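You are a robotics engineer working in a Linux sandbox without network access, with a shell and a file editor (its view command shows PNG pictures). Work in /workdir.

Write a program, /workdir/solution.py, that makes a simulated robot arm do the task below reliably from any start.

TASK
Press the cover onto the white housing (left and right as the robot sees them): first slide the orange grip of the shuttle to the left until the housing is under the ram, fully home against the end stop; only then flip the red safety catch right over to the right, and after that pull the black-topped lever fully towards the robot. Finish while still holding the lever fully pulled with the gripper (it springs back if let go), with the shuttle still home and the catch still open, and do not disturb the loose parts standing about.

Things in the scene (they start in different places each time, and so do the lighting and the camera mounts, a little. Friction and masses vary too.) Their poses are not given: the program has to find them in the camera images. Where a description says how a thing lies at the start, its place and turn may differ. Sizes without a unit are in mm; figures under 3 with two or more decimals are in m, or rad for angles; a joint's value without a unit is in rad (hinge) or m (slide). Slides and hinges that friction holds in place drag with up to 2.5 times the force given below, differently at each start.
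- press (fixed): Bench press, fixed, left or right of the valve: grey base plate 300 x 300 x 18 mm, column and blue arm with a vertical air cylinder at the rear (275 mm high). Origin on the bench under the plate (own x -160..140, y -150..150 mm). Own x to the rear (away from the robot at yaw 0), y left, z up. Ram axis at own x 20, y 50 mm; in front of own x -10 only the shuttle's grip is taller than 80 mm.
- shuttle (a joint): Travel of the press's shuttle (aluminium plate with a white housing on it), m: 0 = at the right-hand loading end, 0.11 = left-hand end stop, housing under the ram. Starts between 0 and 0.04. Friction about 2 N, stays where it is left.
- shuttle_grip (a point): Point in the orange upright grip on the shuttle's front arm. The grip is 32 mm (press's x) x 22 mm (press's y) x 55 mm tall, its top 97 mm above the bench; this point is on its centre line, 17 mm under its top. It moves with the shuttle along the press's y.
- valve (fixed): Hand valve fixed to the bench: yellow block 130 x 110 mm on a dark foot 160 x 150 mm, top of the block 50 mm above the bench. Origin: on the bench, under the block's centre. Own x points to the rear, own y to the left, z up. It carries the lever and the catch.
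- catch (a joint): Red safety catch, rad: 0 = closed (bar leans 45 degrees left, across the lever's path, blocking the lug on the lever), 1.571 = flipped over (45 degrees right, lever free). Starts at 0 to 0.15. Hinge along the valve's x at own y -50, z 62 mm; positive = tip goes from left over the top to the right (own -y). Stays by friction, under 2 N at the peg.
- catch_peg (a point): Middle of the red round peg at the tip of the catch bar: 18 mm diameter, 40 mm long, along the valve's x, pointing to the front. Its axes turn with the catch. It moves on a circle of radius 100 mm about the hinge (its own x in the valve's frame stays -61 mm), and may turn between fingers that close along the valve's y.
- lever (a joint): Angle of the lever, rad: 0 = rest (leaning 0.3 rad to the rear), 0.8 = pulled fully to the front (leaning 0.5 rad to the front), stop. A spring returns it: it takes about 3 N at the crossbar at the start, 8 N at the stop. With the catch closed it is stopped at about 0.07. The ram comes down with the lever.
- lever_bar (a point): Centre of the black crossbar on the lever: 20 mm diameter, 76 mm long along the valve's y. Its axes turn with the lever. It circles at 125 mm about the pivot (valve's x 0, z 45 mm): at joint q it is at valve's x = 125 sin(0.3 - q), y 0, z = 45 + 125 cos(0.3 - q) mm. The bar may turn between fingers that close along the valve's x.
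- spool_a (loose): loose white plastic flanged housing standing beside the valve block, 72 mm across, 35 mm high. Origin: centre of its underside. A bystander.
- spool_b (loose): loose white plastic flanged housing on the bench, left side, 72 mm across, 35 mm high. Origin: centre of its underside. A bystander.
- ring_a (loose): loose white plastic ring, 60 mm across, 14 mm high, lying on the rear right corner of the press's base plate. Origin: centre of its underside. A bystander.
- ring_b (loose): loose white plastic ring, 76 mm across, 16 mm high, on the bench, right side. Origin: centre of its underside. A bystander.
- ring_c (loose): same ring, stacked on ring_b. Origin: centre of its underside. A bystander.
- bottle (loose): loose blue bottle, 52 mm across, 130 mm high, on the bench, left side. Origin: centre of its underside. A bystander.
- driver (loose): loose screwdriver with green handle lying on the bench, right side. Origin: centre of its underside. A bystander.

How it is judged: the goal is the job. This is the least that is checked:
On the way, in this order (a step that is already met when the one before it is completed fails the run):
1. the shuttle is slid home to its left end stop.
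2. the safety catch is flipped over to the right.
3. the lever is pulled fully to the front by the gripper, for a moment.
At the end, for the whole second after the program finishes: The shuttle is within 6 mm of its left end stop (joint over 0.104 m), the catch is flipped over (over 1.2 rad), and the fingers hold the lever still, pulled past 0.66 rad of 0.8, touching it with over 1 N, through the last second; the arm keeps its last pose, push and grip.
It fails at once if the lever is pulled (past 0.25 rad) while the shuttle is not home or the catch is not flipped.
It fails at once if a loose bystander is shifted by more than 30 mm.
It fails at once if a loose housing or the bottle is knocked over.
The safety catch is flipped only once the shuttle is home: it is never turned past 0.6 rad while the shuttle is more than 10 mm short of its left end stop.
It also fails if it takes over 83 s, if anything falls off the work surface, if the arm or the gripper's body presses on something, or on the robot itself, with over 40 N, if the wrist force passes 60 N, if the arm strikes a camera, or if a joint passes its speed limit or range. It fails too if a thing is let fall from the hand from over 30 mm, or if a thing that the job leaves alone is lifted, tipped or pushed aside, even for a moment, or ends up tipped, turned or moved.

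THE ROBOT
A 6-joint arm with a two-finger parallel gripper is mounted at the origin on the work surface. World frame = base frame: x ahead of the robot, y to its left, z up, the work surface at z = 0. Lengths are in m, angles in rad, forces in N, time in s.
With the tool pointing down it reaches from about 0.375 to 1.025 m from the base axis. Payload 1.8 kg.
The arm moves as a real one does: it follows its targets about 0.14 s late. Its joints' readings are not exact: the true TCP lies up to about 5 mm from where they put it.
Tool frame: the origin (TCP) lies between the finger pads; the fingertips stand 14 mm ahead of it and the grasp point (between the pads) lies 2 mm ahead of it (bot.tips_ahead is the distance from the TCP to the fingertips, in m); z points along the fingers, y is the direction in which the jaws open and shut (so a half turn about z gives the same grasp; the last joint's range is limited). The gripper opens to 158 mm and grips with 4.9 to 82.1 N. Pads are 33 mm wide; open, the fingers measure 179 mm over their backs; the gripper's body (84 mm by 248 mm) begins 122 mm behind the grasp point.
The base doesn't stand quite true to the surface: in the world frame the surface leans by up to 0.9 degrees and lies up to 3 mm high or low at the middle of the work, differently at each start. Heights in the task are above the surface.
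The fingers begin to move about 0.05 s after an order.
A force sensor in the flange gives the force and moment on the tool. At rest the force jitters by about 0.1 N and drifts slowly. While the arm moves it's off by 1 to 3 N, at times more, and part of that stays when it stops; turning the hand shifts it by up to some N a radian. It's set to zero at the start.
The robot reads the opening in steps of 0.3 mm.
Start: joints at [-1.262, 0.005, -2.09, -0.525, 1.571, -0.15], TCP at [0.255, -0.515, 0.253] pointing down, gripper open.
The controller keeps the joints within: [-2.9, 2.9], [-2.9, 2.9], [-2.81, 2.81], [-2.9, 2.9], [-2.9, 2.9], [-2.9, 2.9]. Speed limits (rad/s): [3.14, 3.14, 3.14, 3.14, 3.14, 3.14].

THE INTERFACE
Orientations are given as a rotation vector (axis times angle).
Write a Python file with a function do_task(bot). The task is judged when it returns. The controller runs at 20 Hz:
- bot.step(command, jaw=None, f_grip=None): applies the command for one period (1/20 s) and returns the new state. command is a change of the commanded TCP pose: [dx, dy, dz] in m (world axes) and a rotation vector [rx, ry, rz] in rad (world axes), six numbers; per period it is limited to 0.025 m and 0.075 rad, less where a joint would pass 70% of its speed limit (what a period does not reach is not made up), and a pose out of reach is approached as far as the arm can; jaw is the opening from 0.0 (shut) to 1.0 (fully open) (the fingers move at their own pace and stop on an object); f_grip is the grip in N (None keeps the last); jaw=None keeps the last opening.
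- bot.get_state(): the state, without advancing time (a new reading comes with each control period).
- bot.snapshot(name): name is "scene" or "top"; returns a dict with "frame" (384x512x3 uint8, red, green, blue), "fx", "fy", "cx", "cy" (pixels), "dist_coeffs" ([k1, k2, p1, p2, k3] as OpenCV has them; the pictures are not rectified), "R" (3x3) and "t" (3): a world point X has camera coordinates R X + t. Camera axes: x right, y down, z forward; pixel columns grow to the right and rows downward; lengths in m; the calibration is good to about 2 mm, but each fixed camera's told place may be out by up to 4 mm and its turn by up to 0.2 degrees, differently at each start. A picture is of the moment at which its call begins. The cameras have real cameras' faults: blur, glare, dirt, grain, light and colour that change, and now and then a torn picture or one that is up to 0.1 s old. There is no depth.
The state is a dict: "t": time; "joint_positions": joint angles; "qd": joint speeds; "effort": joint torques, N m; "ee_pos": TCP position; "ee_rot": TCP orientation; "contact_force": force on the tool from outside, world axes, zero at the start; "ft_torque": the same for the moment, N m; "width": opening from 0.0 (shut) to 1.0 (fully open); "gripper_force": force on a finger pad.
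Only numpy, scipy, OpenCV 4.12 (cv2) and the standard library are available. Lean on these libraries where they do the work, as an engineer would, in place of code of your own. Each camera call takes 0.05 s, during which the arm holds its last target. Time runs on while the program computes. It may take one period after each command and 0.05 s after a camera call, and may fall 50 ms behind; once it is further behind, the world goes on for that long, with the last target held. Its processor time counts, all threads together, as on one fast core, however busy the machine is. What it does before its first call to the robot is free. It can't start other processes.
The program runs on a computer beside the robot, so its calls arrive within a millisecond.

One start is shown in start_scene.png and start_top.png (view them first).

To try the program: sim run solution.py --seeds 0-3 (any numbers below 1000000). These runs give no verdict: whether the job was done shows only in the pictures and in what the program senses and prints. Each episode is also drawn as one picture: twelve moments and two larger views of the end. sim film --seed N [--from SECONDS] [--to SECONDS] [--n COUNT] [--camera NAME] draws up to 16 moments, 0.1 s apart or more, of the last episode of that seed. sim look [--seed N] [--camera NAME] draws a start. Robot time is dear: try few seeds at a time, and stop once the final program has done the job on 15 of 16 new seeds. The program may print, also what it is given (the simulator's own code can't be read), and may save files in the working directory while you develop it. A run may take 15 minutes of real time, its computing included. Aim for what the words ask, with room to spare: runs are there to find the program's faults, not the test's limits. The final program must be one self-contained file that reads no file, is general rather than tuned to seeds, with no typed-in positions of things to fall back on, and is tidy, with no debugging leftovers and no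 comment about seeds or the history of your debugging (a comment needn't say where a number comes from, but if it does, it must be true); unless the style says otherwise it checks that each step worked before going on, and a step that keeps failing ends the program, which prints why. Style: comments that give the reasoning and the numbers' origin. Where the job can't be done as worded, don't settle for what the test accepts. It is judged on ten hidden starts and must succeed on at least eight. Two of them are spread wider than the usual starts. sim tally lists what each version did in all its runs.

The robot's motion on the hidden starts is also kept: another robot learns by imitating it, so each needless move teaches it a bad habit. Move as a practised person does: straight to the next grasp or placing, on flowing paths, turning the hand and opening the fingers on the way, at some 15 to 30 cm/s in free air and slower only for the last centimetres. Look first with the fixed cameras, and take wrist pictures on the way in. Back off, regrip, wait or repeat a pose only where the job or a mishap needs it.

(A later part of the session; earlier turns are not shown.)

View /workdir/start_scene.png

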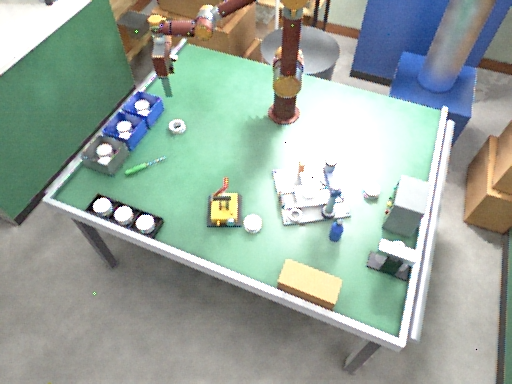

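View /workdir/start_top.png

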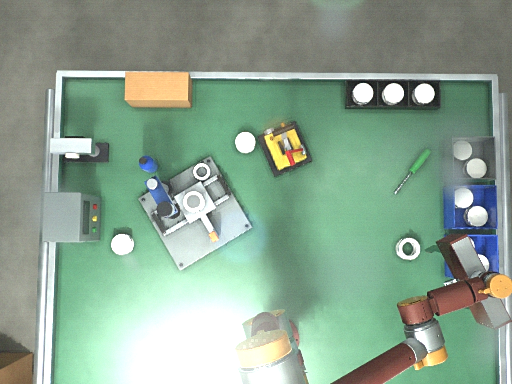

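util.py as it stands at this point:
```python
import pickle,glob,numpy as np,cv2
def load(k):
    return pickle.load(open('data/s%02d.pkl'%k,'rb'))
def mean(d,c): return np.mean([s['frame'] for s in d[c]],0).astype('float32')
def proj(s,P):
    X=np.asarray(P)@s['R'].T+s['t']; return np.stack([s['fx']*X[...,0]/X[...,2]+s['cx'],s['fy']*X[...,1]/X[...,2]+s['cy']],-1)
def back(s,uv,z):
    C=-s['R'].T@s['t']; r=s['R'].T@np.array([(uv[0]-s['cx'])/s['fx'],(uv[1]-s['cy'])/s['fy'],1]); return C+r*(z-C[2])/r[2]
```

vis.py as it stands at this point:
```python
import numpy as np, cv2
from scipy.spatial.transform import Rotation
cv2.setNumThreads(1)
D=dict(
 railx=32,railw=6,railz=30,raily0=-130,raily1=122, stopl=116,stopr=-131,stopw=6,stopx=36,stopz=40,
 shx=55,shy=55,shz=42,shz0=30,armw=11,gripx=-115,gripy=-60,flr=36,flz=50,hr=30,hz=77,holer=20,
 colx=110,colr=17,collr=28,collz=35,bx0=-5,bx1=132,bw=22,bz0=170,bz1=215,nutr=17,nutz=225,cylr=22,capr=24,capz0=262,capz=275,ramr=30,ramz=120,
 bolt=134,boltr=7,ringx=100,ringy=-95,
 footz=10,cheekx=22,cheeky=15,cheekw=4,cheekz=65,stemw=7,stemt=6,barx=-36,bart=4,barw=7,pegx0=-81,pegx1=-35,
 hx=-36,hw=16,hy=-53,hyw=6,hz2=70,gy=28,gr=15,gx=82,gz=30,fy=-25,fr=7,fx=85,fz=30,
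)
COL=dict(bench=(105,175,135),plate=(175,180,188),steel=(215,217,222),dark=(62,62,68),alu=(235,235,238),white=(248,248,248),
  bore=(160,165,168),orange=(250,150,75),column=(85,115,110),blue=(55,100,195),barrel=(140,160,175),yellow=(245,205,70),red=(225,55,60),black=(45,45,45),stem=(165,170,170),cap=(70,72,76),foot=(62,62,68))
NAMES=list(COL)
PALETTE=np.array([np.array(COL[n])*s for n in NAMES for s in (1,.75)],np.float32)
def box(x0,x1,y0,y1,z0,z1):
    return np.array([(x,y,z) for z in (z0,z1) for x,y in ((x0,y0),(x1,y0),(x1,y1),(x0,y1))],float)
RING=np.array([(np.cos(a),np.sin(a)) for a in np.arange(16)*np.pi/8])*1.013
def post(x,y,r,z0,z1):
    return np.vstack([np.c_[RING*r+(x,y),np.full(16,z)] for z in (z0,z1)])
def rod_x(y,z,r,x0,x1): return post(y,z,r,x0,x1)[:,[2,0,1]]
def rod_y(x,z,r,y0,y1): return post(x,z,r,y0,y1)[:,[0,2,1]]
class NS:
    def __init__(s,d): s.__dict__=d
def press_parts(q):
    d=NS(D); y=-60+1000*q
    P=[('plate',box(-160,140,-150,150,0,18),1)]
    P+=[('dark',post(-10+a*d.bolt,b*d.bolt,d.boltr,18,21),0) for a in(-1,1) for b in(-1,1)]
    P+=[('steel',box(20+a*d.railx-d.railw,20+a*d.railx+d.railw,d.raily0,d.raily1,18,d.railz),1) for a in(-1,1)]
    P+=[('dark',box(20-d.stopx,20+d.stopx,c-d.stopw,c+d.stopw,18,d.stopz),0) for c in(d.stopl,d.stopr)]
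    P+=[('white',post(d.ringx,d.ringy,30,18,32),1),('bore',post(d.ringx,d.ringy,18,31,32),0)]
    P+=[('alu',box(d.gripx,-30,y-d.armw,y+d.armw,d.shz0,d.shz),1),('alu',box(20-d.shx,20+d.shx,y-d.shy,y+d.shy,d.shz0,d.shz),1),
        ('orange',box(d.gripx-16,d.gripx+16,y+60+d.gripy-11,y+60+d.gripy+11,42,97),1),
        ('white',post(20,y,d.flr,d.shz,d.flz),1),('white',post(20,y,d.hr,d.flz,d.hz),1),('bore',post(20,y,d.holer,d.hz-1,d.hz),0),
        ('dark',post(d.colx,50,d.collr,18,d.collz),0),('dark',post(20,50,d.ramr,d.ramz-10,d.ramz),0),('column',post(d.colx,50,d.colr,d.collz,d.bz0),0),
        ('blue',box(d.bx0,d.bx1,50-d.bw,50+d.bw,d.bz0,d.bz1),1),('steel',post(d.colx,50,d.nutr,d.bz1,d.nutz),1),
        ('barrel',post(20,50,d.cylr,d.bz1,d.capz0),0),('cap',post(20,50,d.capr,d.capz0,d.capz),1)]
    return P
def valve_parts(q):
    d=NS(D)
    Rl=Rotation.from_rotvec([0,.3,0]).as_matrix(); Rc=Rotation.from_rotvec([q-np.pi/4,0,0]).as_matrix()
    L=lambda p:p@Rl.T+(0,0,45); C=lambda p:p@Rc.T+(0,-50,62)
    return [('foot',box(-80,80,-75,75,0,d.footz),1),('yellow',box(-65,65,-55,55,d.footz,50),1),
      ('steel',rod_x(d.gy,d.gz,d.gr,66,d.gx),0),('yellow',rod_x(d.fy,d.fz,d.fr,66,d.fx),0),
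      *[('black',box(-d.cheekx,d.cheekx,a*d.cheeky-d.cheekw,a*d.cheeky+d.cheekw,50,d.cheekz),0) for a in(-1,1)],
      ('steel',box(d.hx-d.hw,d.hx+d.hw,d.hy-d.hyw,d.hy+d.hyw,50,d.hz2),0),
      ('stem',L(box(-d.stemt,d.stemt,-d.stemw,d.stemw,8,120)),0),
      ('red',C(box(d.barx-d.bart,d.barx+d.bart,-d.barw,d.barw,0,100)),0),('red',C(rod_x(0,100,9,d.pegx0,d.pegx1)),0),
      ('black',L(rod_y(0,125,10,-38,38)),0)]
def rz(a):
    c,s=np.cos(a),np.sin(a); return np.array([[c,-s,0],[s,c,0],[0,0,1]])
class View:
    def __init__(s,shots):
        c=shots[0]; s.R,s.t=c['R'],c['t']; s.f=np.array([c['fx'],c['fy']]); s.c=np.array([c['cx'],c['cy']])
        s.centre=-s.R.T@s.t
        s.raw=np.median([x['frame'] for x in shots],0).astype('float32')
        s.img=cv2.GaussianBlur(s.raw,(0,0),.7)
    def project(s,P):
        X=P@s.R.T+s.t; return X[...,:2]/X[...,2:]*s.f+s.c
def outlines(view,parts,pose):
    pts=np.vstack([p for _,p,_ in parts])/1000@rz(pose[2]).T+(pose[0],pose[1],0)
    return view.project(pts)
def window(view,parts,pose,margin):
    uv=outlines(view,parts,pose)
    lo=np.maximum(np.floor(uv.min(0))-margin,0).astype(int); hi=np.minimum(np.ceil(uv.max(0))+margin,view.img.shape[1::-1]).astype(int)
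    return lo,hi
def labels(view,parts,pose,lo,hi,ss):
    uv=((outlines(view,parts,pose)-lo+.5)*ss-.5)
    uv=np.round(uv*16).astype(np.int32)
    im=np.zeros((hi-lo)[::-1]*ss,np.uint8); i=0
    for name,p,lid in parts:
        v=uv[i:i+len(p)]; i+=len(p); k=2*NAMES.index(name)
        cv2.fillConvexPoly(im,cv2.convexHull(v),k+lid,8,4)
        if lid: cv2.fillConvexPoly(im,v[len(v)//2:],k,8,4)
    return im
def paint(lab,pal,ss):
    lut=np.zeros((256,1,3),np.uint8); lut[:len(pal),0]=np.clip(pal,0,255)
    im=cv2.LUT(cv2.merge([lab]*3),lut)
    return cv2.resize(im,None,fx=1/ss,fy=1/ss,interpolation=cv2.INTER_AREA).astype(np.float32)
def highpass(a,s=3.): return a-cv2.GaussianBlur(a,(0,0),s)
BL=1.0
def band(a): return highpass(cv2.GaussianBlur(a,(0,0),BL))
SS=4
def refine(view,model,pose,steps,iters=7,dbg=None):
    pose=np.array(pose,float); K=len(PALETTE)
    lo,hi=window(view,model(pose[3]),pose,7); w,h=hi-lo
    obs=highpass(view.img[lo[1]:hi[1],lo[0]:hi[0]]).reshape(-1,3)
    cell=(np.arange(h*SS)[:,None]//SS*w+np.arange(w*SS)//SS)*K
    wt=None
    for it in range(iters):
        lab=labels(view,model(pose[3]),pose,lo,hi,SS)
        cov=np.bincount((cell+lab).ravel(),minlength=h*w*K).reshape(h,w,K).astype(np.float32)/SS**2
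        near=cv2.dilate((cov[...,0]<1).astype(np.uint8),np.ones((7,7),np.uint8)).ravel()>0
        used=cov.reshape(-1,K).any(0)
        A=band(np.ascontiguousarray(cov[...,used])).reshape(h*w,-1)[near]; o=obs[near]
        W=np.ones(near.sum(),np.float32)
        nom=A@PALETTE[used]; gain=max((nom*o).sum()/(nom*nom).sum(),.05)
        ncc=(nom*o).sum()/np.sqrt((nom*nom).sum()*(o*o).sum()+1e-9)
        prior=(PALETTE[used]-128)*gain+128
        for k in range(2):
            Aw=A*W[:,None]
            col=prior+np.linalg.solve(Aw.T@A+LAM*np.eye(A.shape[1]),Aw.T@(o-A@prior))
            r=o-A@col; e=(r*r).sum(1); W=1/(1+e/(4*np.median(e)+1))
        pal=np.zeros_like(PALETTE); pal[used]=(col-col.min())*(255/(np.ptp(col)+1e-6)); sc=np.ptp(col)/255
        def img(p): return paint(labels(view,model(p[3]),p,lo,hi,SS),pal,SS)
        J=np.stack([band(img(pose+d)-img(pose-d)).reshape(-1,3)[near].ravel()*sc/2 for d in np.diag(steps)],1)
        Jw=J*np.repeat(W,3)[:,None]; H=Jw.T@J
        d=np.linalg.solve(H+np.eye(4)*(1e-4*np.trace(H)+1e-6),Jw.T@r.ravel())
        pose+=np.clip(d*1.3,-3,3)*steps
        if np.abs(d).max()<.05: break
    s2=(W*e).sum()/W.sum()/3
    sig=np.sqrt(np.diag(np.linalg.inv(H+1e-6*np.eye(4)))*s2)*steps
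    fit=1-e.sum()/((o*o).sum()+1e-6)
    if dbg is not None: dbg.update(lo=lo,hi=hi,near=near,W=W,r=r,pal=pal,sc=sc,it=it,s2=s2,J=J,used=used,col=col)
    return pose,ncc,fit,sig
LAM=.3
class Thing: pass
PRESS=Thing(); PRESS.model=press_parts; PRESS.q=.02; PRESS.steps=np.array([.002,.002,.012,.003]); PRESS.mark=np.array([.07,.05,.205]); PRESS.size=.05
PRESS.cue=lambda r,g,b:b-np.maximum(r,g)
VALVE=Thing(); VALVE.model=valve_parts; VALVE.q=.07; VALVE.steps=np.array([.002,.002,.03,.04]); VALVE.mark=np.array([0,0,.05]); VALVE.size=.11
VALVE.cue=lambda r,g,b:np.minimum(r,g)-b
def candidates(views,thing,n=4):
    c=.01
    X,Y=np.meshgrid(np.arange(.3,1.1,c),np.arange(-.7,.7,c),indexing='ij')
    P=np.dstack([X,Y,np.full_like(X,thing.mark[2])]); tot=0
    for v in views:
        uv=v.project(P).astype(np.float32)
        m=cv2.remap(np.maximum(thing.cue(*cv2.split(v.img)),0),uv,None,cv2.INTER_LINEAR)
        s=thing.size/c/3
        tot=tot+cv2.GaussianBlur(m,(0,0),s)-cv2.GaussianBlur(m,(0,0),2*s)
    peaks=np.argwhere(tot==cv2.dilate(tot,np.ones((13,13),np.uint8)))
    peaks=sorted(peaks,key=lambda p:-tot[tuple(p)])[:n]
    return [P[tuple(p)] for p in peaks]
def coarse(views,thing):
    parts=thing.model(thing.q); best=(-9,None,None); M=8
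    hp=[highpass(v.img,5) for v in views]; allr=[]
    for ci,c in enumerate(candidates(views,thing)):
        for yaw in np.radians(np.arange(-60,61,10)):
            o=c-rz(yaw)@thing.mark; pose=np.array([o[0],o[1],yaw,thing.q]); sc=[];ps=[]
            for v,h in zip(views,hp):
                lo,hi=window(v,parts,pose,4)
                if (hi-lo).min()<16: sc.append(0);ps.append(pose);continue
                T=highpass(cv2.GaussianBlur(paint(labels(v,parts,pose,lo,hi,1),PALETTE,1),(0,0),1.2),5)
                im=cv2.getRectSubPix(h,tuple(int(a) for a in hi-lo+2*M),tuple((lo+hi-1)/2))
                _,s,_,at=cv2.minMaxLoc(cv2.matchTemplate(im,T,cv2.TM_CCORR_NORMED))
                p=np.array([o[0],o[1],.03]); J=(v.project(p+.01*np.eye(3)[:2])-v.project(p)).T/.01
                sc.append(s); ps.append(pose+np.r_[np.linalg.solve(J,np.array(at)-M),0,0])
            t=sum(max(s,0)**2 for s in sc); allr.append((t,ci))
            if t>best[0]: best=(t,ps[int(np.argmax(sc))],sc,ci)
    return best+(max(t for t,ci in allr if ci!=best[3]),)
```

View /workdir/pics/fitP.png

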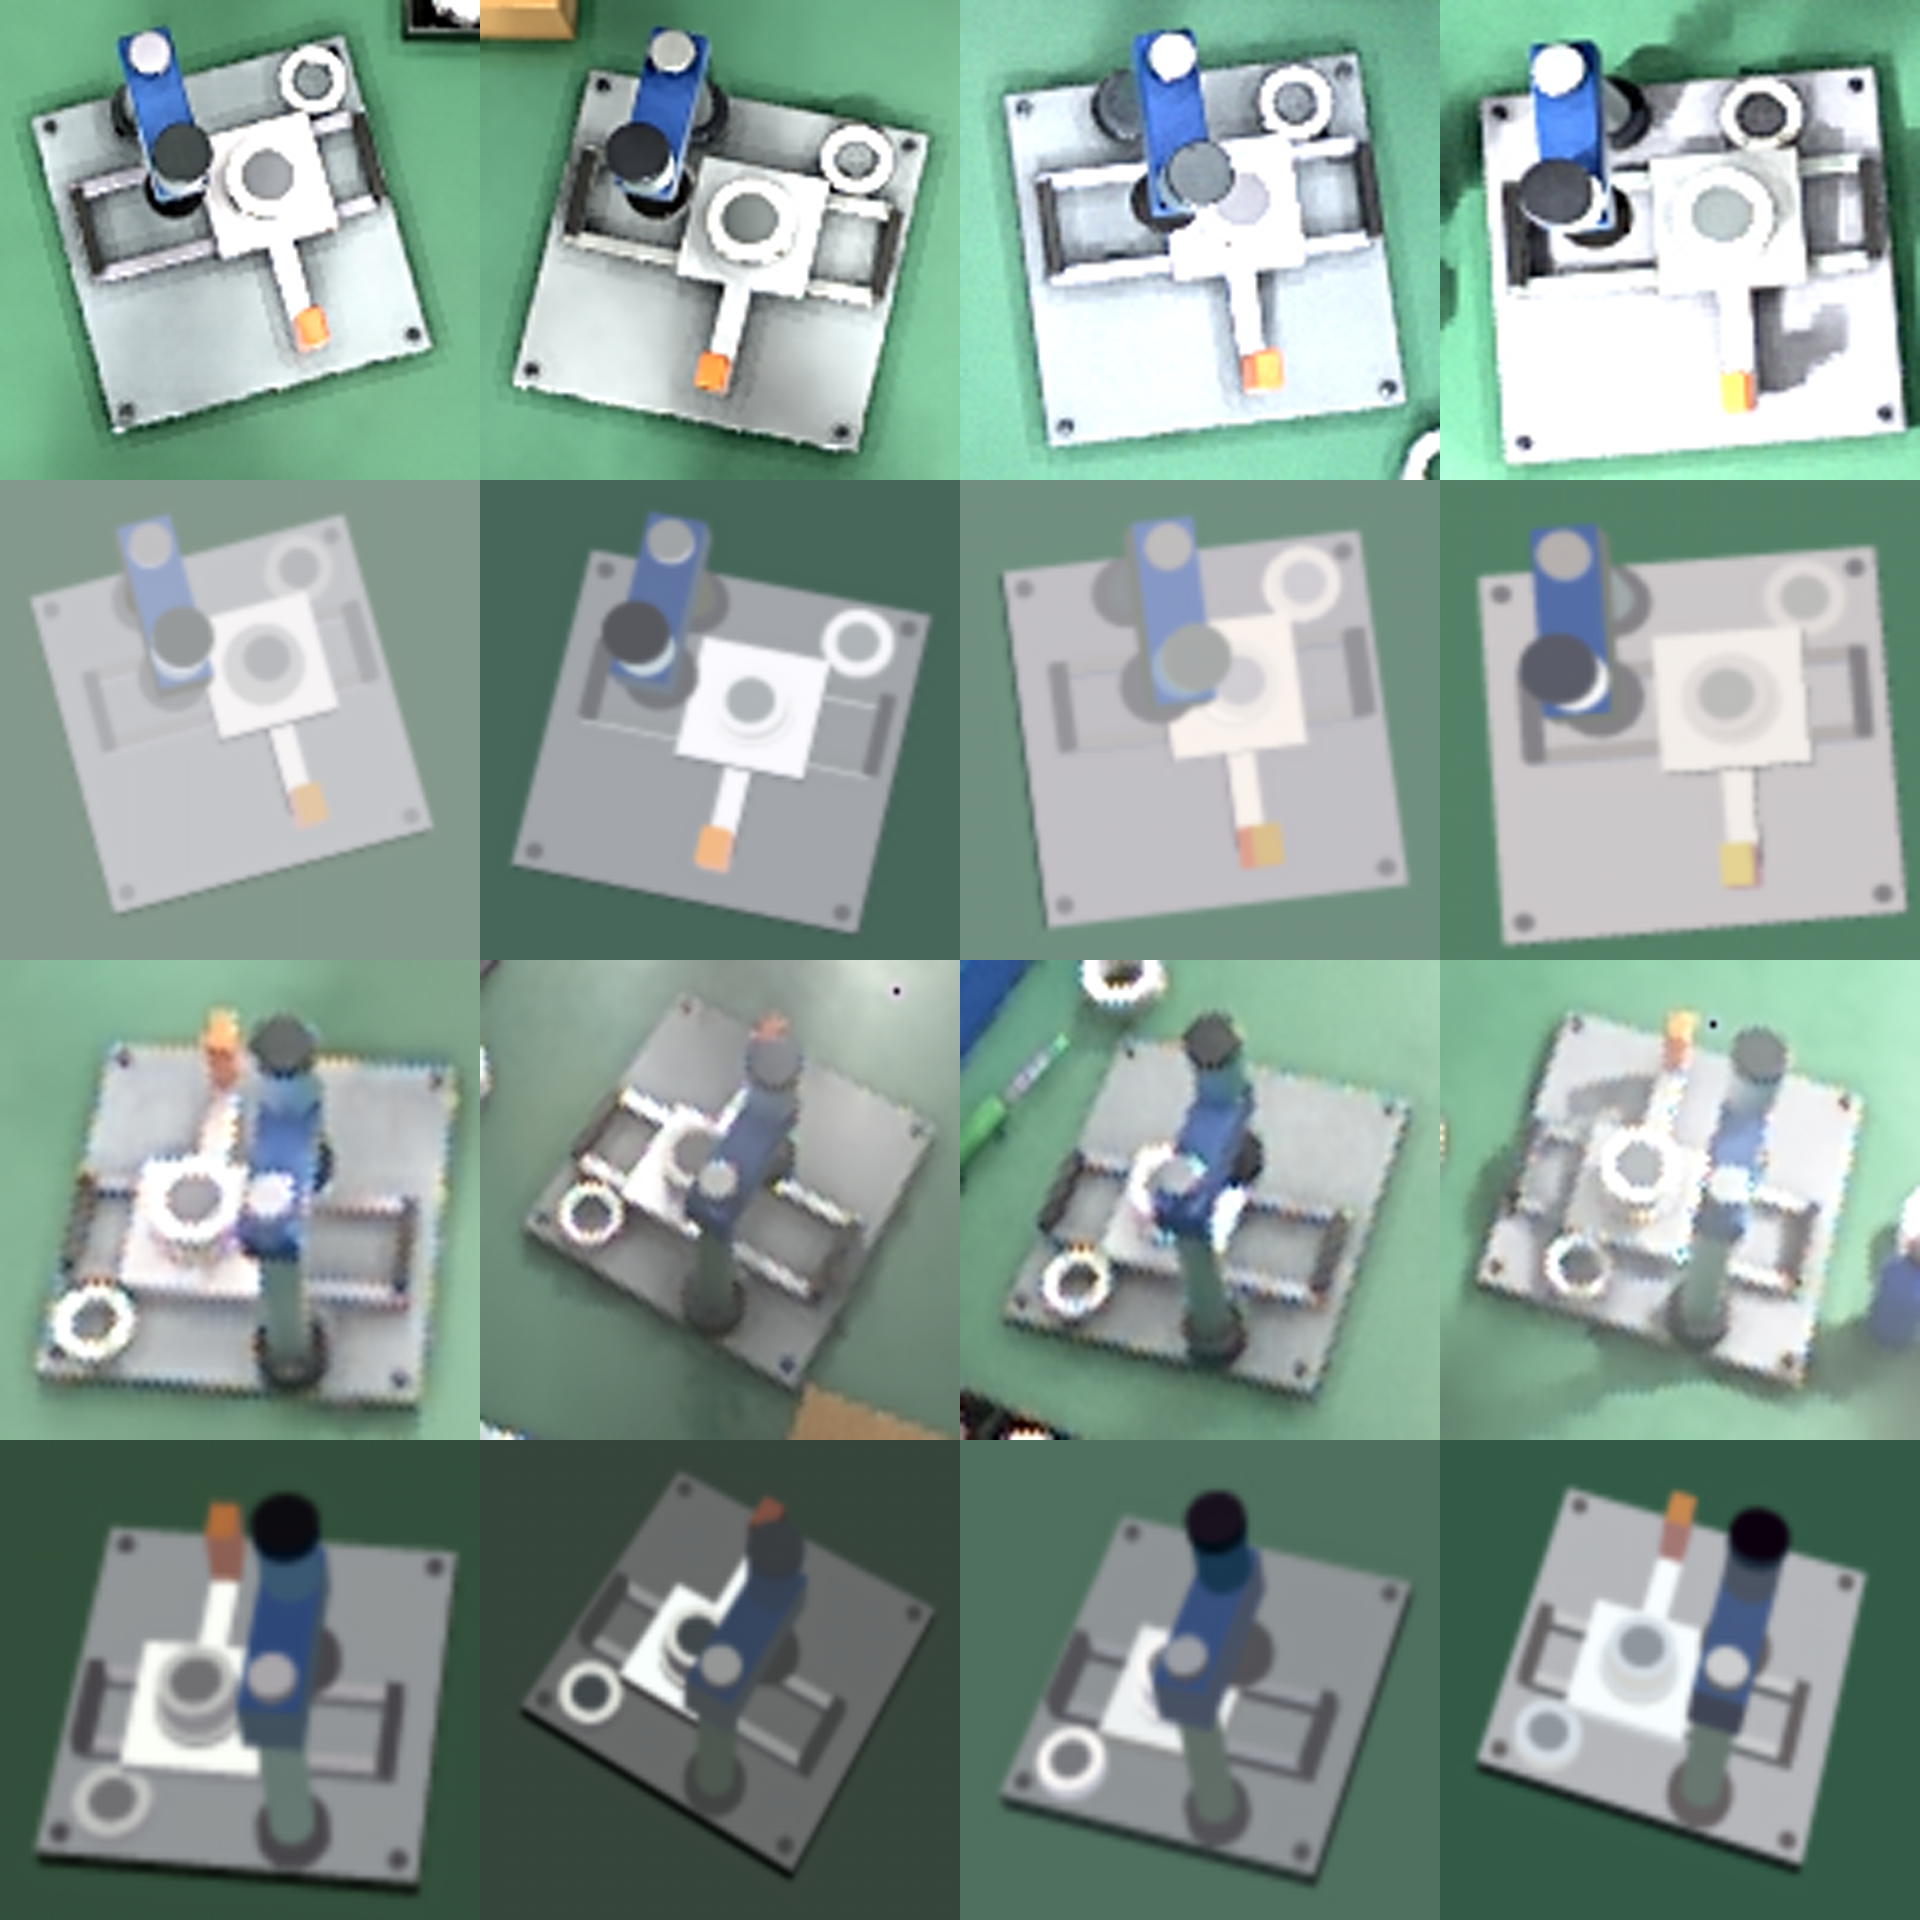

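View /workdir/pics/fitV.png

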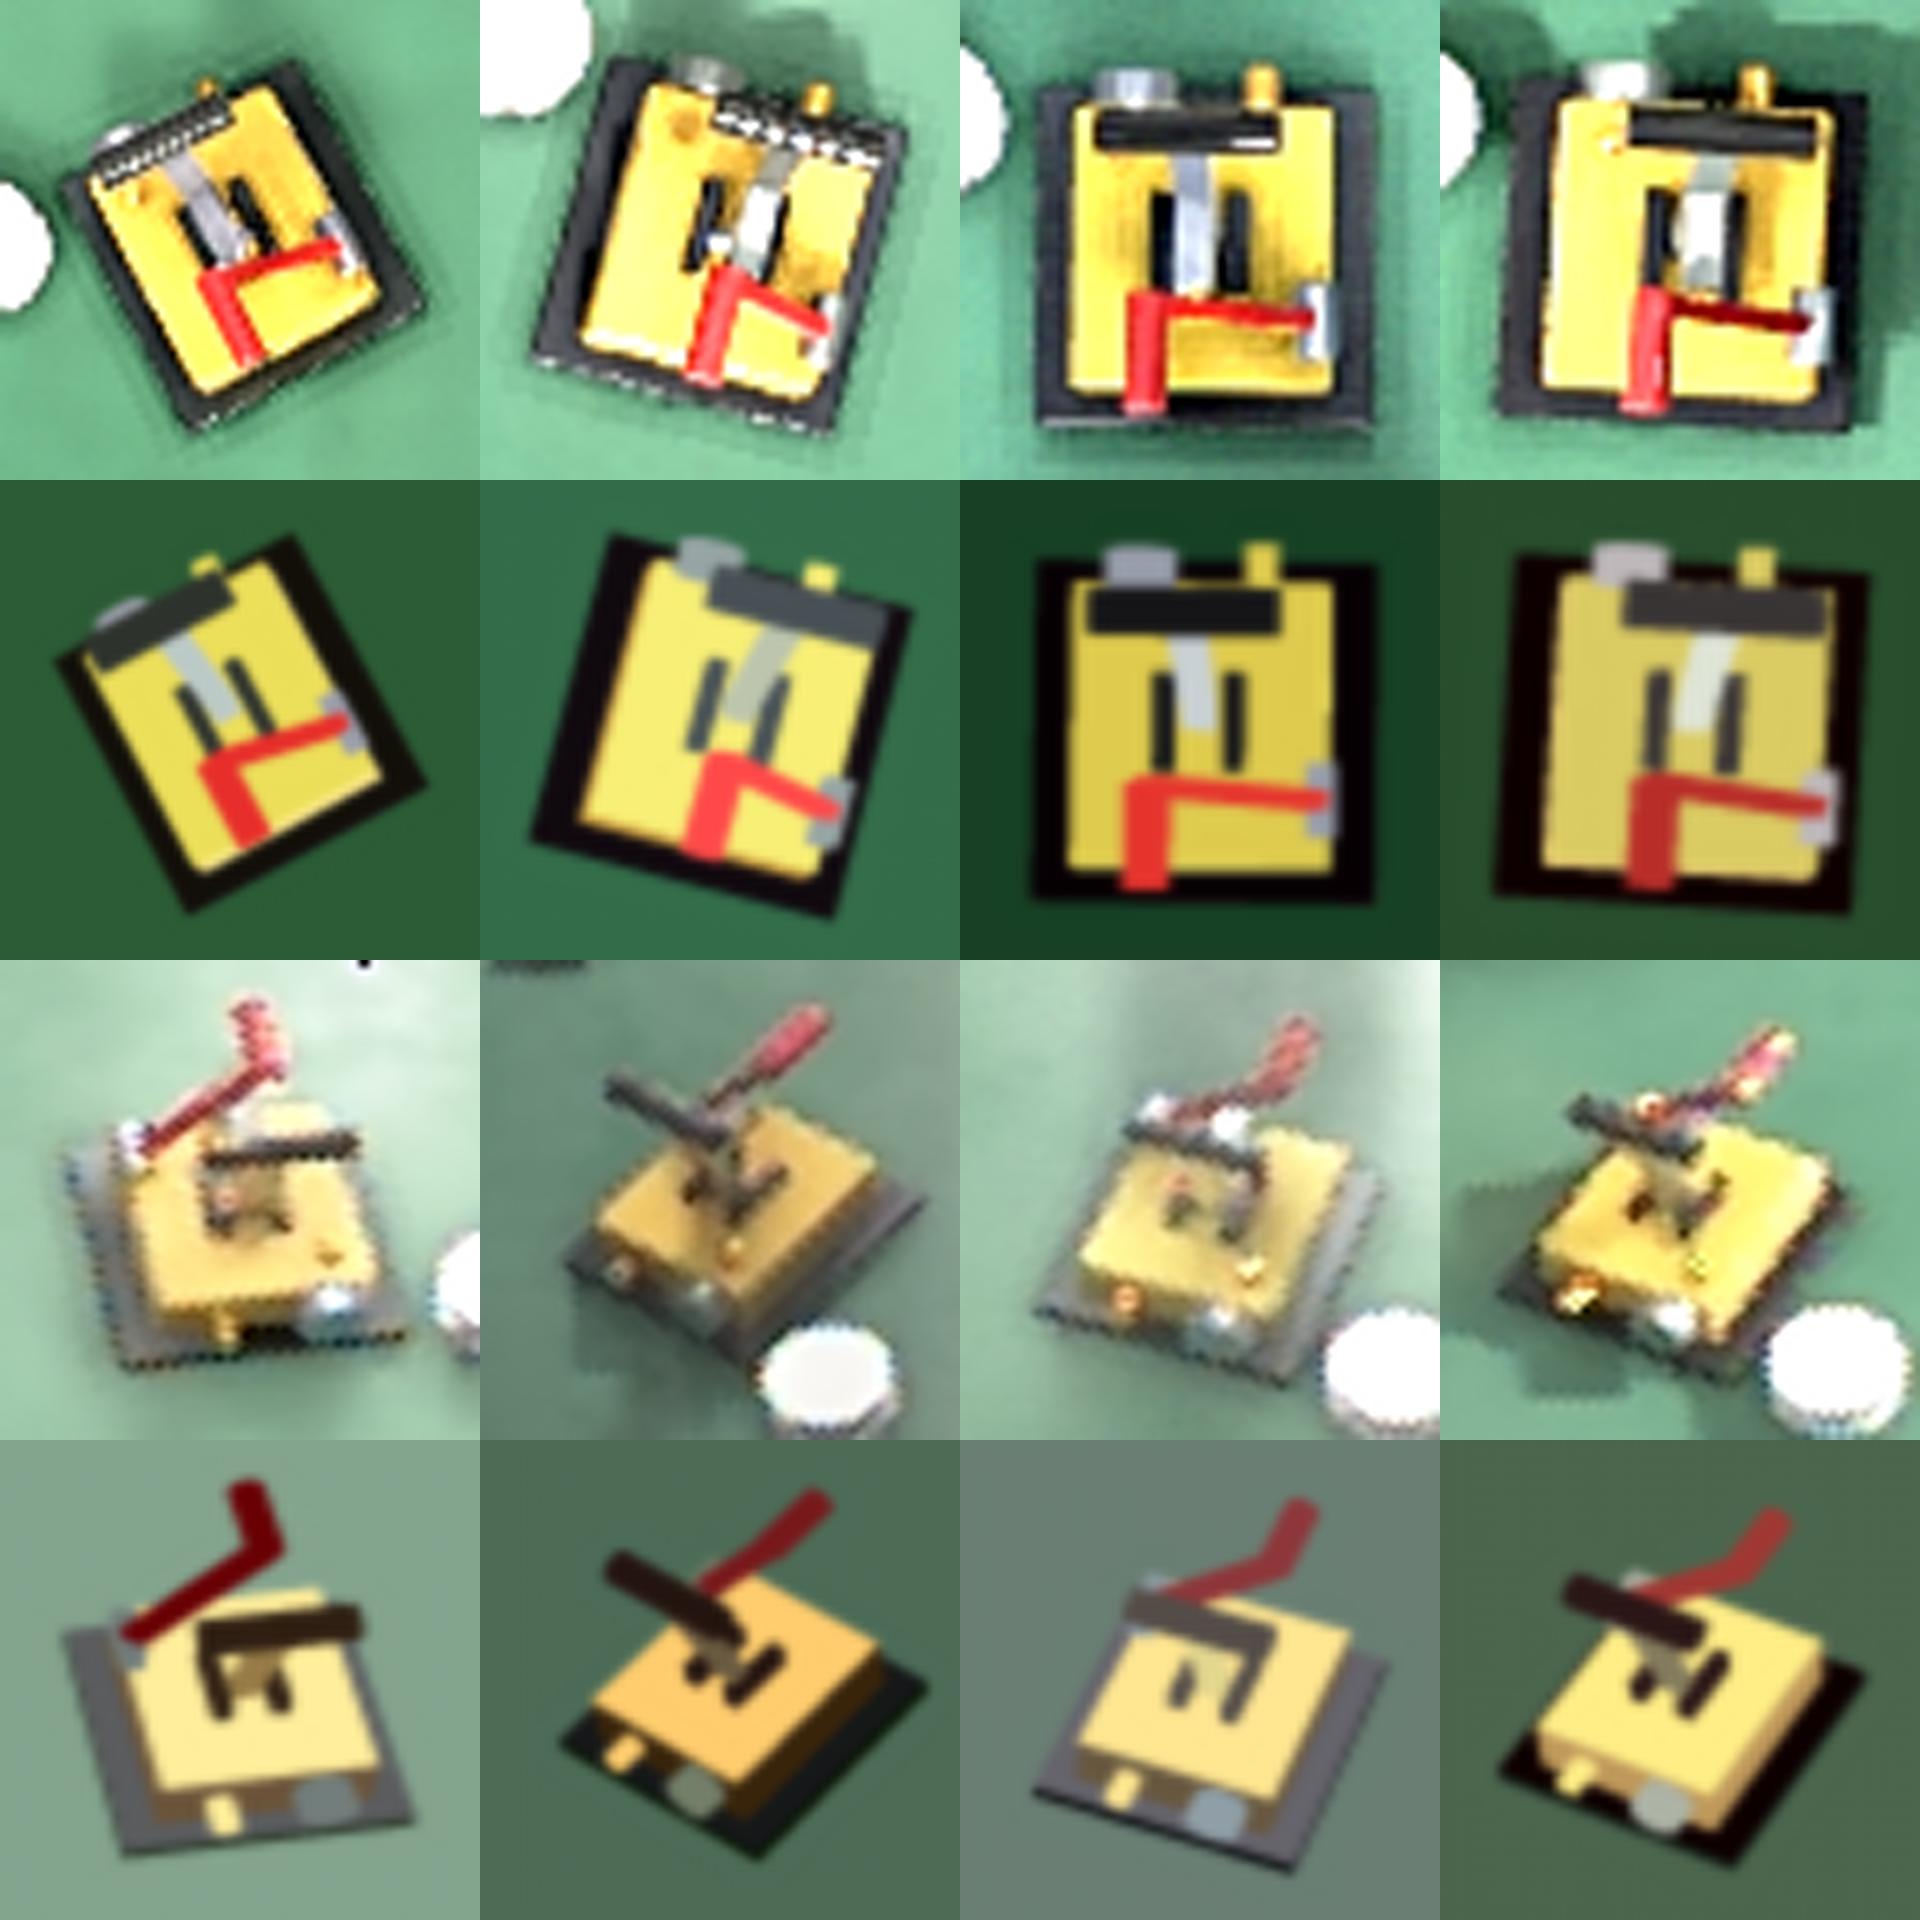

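```bash
cd /workdir; python3 - <<'E'
s=open('vis.py').read()
s=s.replace("fr=7,fx=85,fz=30,","fr=7,fx=85,fz=30,lugx=-32,lugz0=45,lugz1=60,lugw=7,")
s=s.replace("""      ('red',C(box(d.barx""","""      ('steel',L(box(d.lugx,0,-d.lugw,d.lugw,d.lugz0,d.lugz1)),0),
      ('red',C(box(d.barx""")
s=s.replace("rail","rail")
s=s.replace("P+=[('steel',box(20+a*d.railx","P+=[('rail',box(20+a*d.railx").replace("cap=(70,72,76),","cap=(70,72,76),rail=(215,217,222),")
open('vis.py','w').write(s)
E
cat > cal.py <<'E'
import sys,pickle,json
import vis; from vis import *; from util import load
nm=sys.argv[1]; th={'P':PRESS,'V':VALVE}[nm]
keys=list(D); cut=keys.index('footz'); keys=keys[:cut] if nm=='P' else keys[cut:]
keys=[k for k in keys if k not in('capz','pegx0','shz')]
res=pickle.load(open('res.pkl','rb')); items=[]
for k in range(16):
    d=load(k)
    for vi,c in enumerate(('top','scene')):
        if k==11 and (vi==0 or nm=='P'): continue
        items.append([View(d[c]),res[k,nm,vi][0],vi])
D0=dict(D)
for rnd in range(6):
    H=np.zeros((len(keys),)*2); b=np.zeros(len(keys)); fits=[]; cols={}
    for it in items:
        v=it[0]; g={}; it[1],ncc,fit,_=refine(v,th.model,it[1],th.steps,iters=3,dbg=g); fits.append((ncc,fit)); p=it[1]
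        def img(): return paint(labels(v,th.model(p[3]),p,g['lo'],g['hi'],4),g['pal'],4)
        Js=[]
        for k in keys:
            D[k]+=1.5; a=img(); D[k]-=3; c=img(); D[k]+=1.5
            Js.append(band(a-c).reshape(-1,3)[g['near']].ravel()*g['sc']/3)
        J=np.stack(Js,1); w=np.repeat(g['W'],3)[:,None]/g['s2']; Jp=g['J']
        J=J-Jp@np.linalg.solve((Jp*w).T@Jp,(Jp*w).T@J)
        H+=(J*w).T@J; b+=(J*w).T@g['r'].ravel()
    d=np.linalg.solve(H+2*np.eye(len(keys)),b)
    for k,x in zip(keys,d): D[k]+=float(np.clip(1.3*x,-4,4))
    print(rnd,np.mean(fits,0),flush=True)
print({k:(D0[k],round(D[k],1)) for k in keys})
json.dump({k:D[k] for k in keys},open('dim%s.json'%nm,'w'))
# mean observed colour of each label
for vi in(0,1):
  acc={}
  for v,p,i in items:
    if i!=vi: continue
    lo,hi=window(v,th.model(p[3]),p,7); lab=labels(v,th.model(p[3]),p,lo,hi,1); im=v.raw[lo[1]:hi[1],lo[0]:hi[0]]
    for l in np.unique(lab): acc.setdefault(l,[]).append(np.median(im[lab==l],0))
  print({NAMES[l//2]+"_s"*int(l%2):np.median(a,0).astype(int).tolist() for l,a in sorted(acc.items())})
E
export OMP_NUM_THREADS=1 OPENBLAS_NUM_THREADS=1; (python3 cal.py P > P.log &  python3 cal.py V > V.log; wait); cat P.log V.log
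```

```text
0 [0.45804165 0.43236715]
1 [0.52898844 0.50045213]
2 [0.54863686 0.53811746]
3 [0.56103101 0.56974407]
4 [0.57117624 0.58141093]
5 [0.57688821 0.58741412]
{'railx': (32, 26.4), 'railw': (6, 4.0), 'railz': (30, 29.8), 'raily0': (-130, -133.6), 'raily1': (122, 127.0), 'stopl': (116, 124.5), 'stopr': (-131, -138.7), 'stopw': (6, 9.5), 'stopx': (36, 34.7), 'stopz': (40, 44.7), 'shx': (55, 55.1), 'shy': (55, 54.6), 'shz0': (30, 14.2), 'armw': (11, 11.0), 'gripx': (-115, -120.2), 'gripy': (-60, -60.6), 'flr': (36, 39.3), 'flz': (50, 56.7), 'hr': (30, 36.1), 'hz': (77, 78.6), 'holer': (20, 23.0), 'colx': (110, 114.8), 'colr': (17, 14.9), 'collr': (28, 29.3), 'collz': (35, 46.0), 'bx0': (-5, 4.4), 'bx1': (132, 134.2), 'bw': (22, 20.9), 'bz0': (170, 187.0), 'bz1': (215, 215.1), 'nutr': (17, 16.4), 'nutz': (225, 233.0), 'cylr': (22, 21.4), 'capr': (24, 23.5), 'capz0': (262, 266.8), 'ramr': (30, 25.2), 'ramz': (120, 139.9), 'bolt': (134, 135.2), 'boltr': (7, 6.1), 'ringx': (100, 103.0), 'ringy': (-95, -95.2)}
{'bench': [107, 172, 137], 'plate': [192, 206, 211], 'plate_s': [78, 119, 99], 'steel': [242, 254, 255], 'steel_s': [54, 92, 155], 'dark': [70, 77, 81], 'alu': [255, 255, 255], 'alu_s': [121, 126, 129], 'white': [255, 255, 255], 'white_s': [242, 249, 252], 'bore': [170, 179, 181], 'orange': [255, 200, 123], 'orange_s': [210, 177, 164], 'column': [110, 126, 125], 'blue': [82, 121, 206], 'blue_s': [121, 150, 180], 'barrel': [163, 180, 202], 'cap': [82, 89, 99], 'cap_s': [156, 186, 191], 'rail': [124, 132, 136], 'rail_s': [154, 165, 171]}
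{'bench': [117, 165, 135], 'plate': [175, 180, 179], 'plate_s': [71, 92, 82], 'steel': [216, 222, 220], 'steel_s': [79, 93, 123], 'dark': [98, 103, 105], 'alu': [217, 221, 214], 'alu_s': [109, 111, 115], 'white': [240, 243, 242], 'white_s': [154, 160, 155], 'bore': [166, 162, 168], 'orange': [219, 183, 143], 'orange_s': [171, 155, 137], 'column': [84, 107, 96], 'blue': [95, 117, 164], 'blue_s': [87, 96, 115], 'barrel': [95, 119, 135], 'cap': [95, 101, 101], 'cap_s': [91, 102, 105], 'rail': [139, 143, 142], 'rail_s': [161, 169, 174]}
0 [0.7087522  0.65486117]
1 [0.72619136 0.68381481]
2 [0.73358287 0.69211512]
3 [0.73694011 0.69596763]
4 [0.73905701 0.69840247]
5 [0.74052389 0.7001386 ]
{'footz': (10, 14.8), 'cheekx': (22, 23.9), 'cheeky': (15, 14.8), 'cheekw': (4, 5.7), 'cheekz': (65, 61.4), 'stemw': (7, 6.1), 'stemt': (6, 9.0), 'barx': (-36, -34.5), 'bart': (4, 3.7), 'barw': (7, 3.3), 'pegx1': (-35, -30.2), 'hx': (-36, -35.7), 'hw': (16, 15.5), 'hy': (-53, -50.9), 'hyw': (6, 5.0), 'hz2': (70, 68.7), 'gy': (28, 30.4), 'gr': (15, 12.1), 'gx': (82, 78.8), 'gz': (30, 41.2), 'fy': (-25, -24.5), 'fr': (7, 4.4), 'fx': (85, 84.2), 'fz': (30, 32.6), 'lugx': (-32, -44.9), 'lugz0': (45, 56.8), 'lugz1': (60, 54.8), 'lugw': (7, 7.9)}
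{'bench': [115, 185, 145], 'steel': [205, 207, 211], 'yellow': [255, 255, 132], 'yellow_s': [156, 145, 77], 'red': [255, 82, 74], 'black': [83, 85, 66], 'stem': [187, 178, 170], 'foot': [58, 70, 74], 'foot_s': [97, 140, 115]}
{'bench': [144, 188, 159], 'steel': [185, 168, 142], 'yellow': [254, 223, 137], 'yellow_s': [121, 106, 62], 'red': [190, 143, 129], 'black': [127, 117, 87], 'stem': [157, 134, 83], 'foot': [96, 99, 86], 'foot_s': [68, 86, 73]}
```

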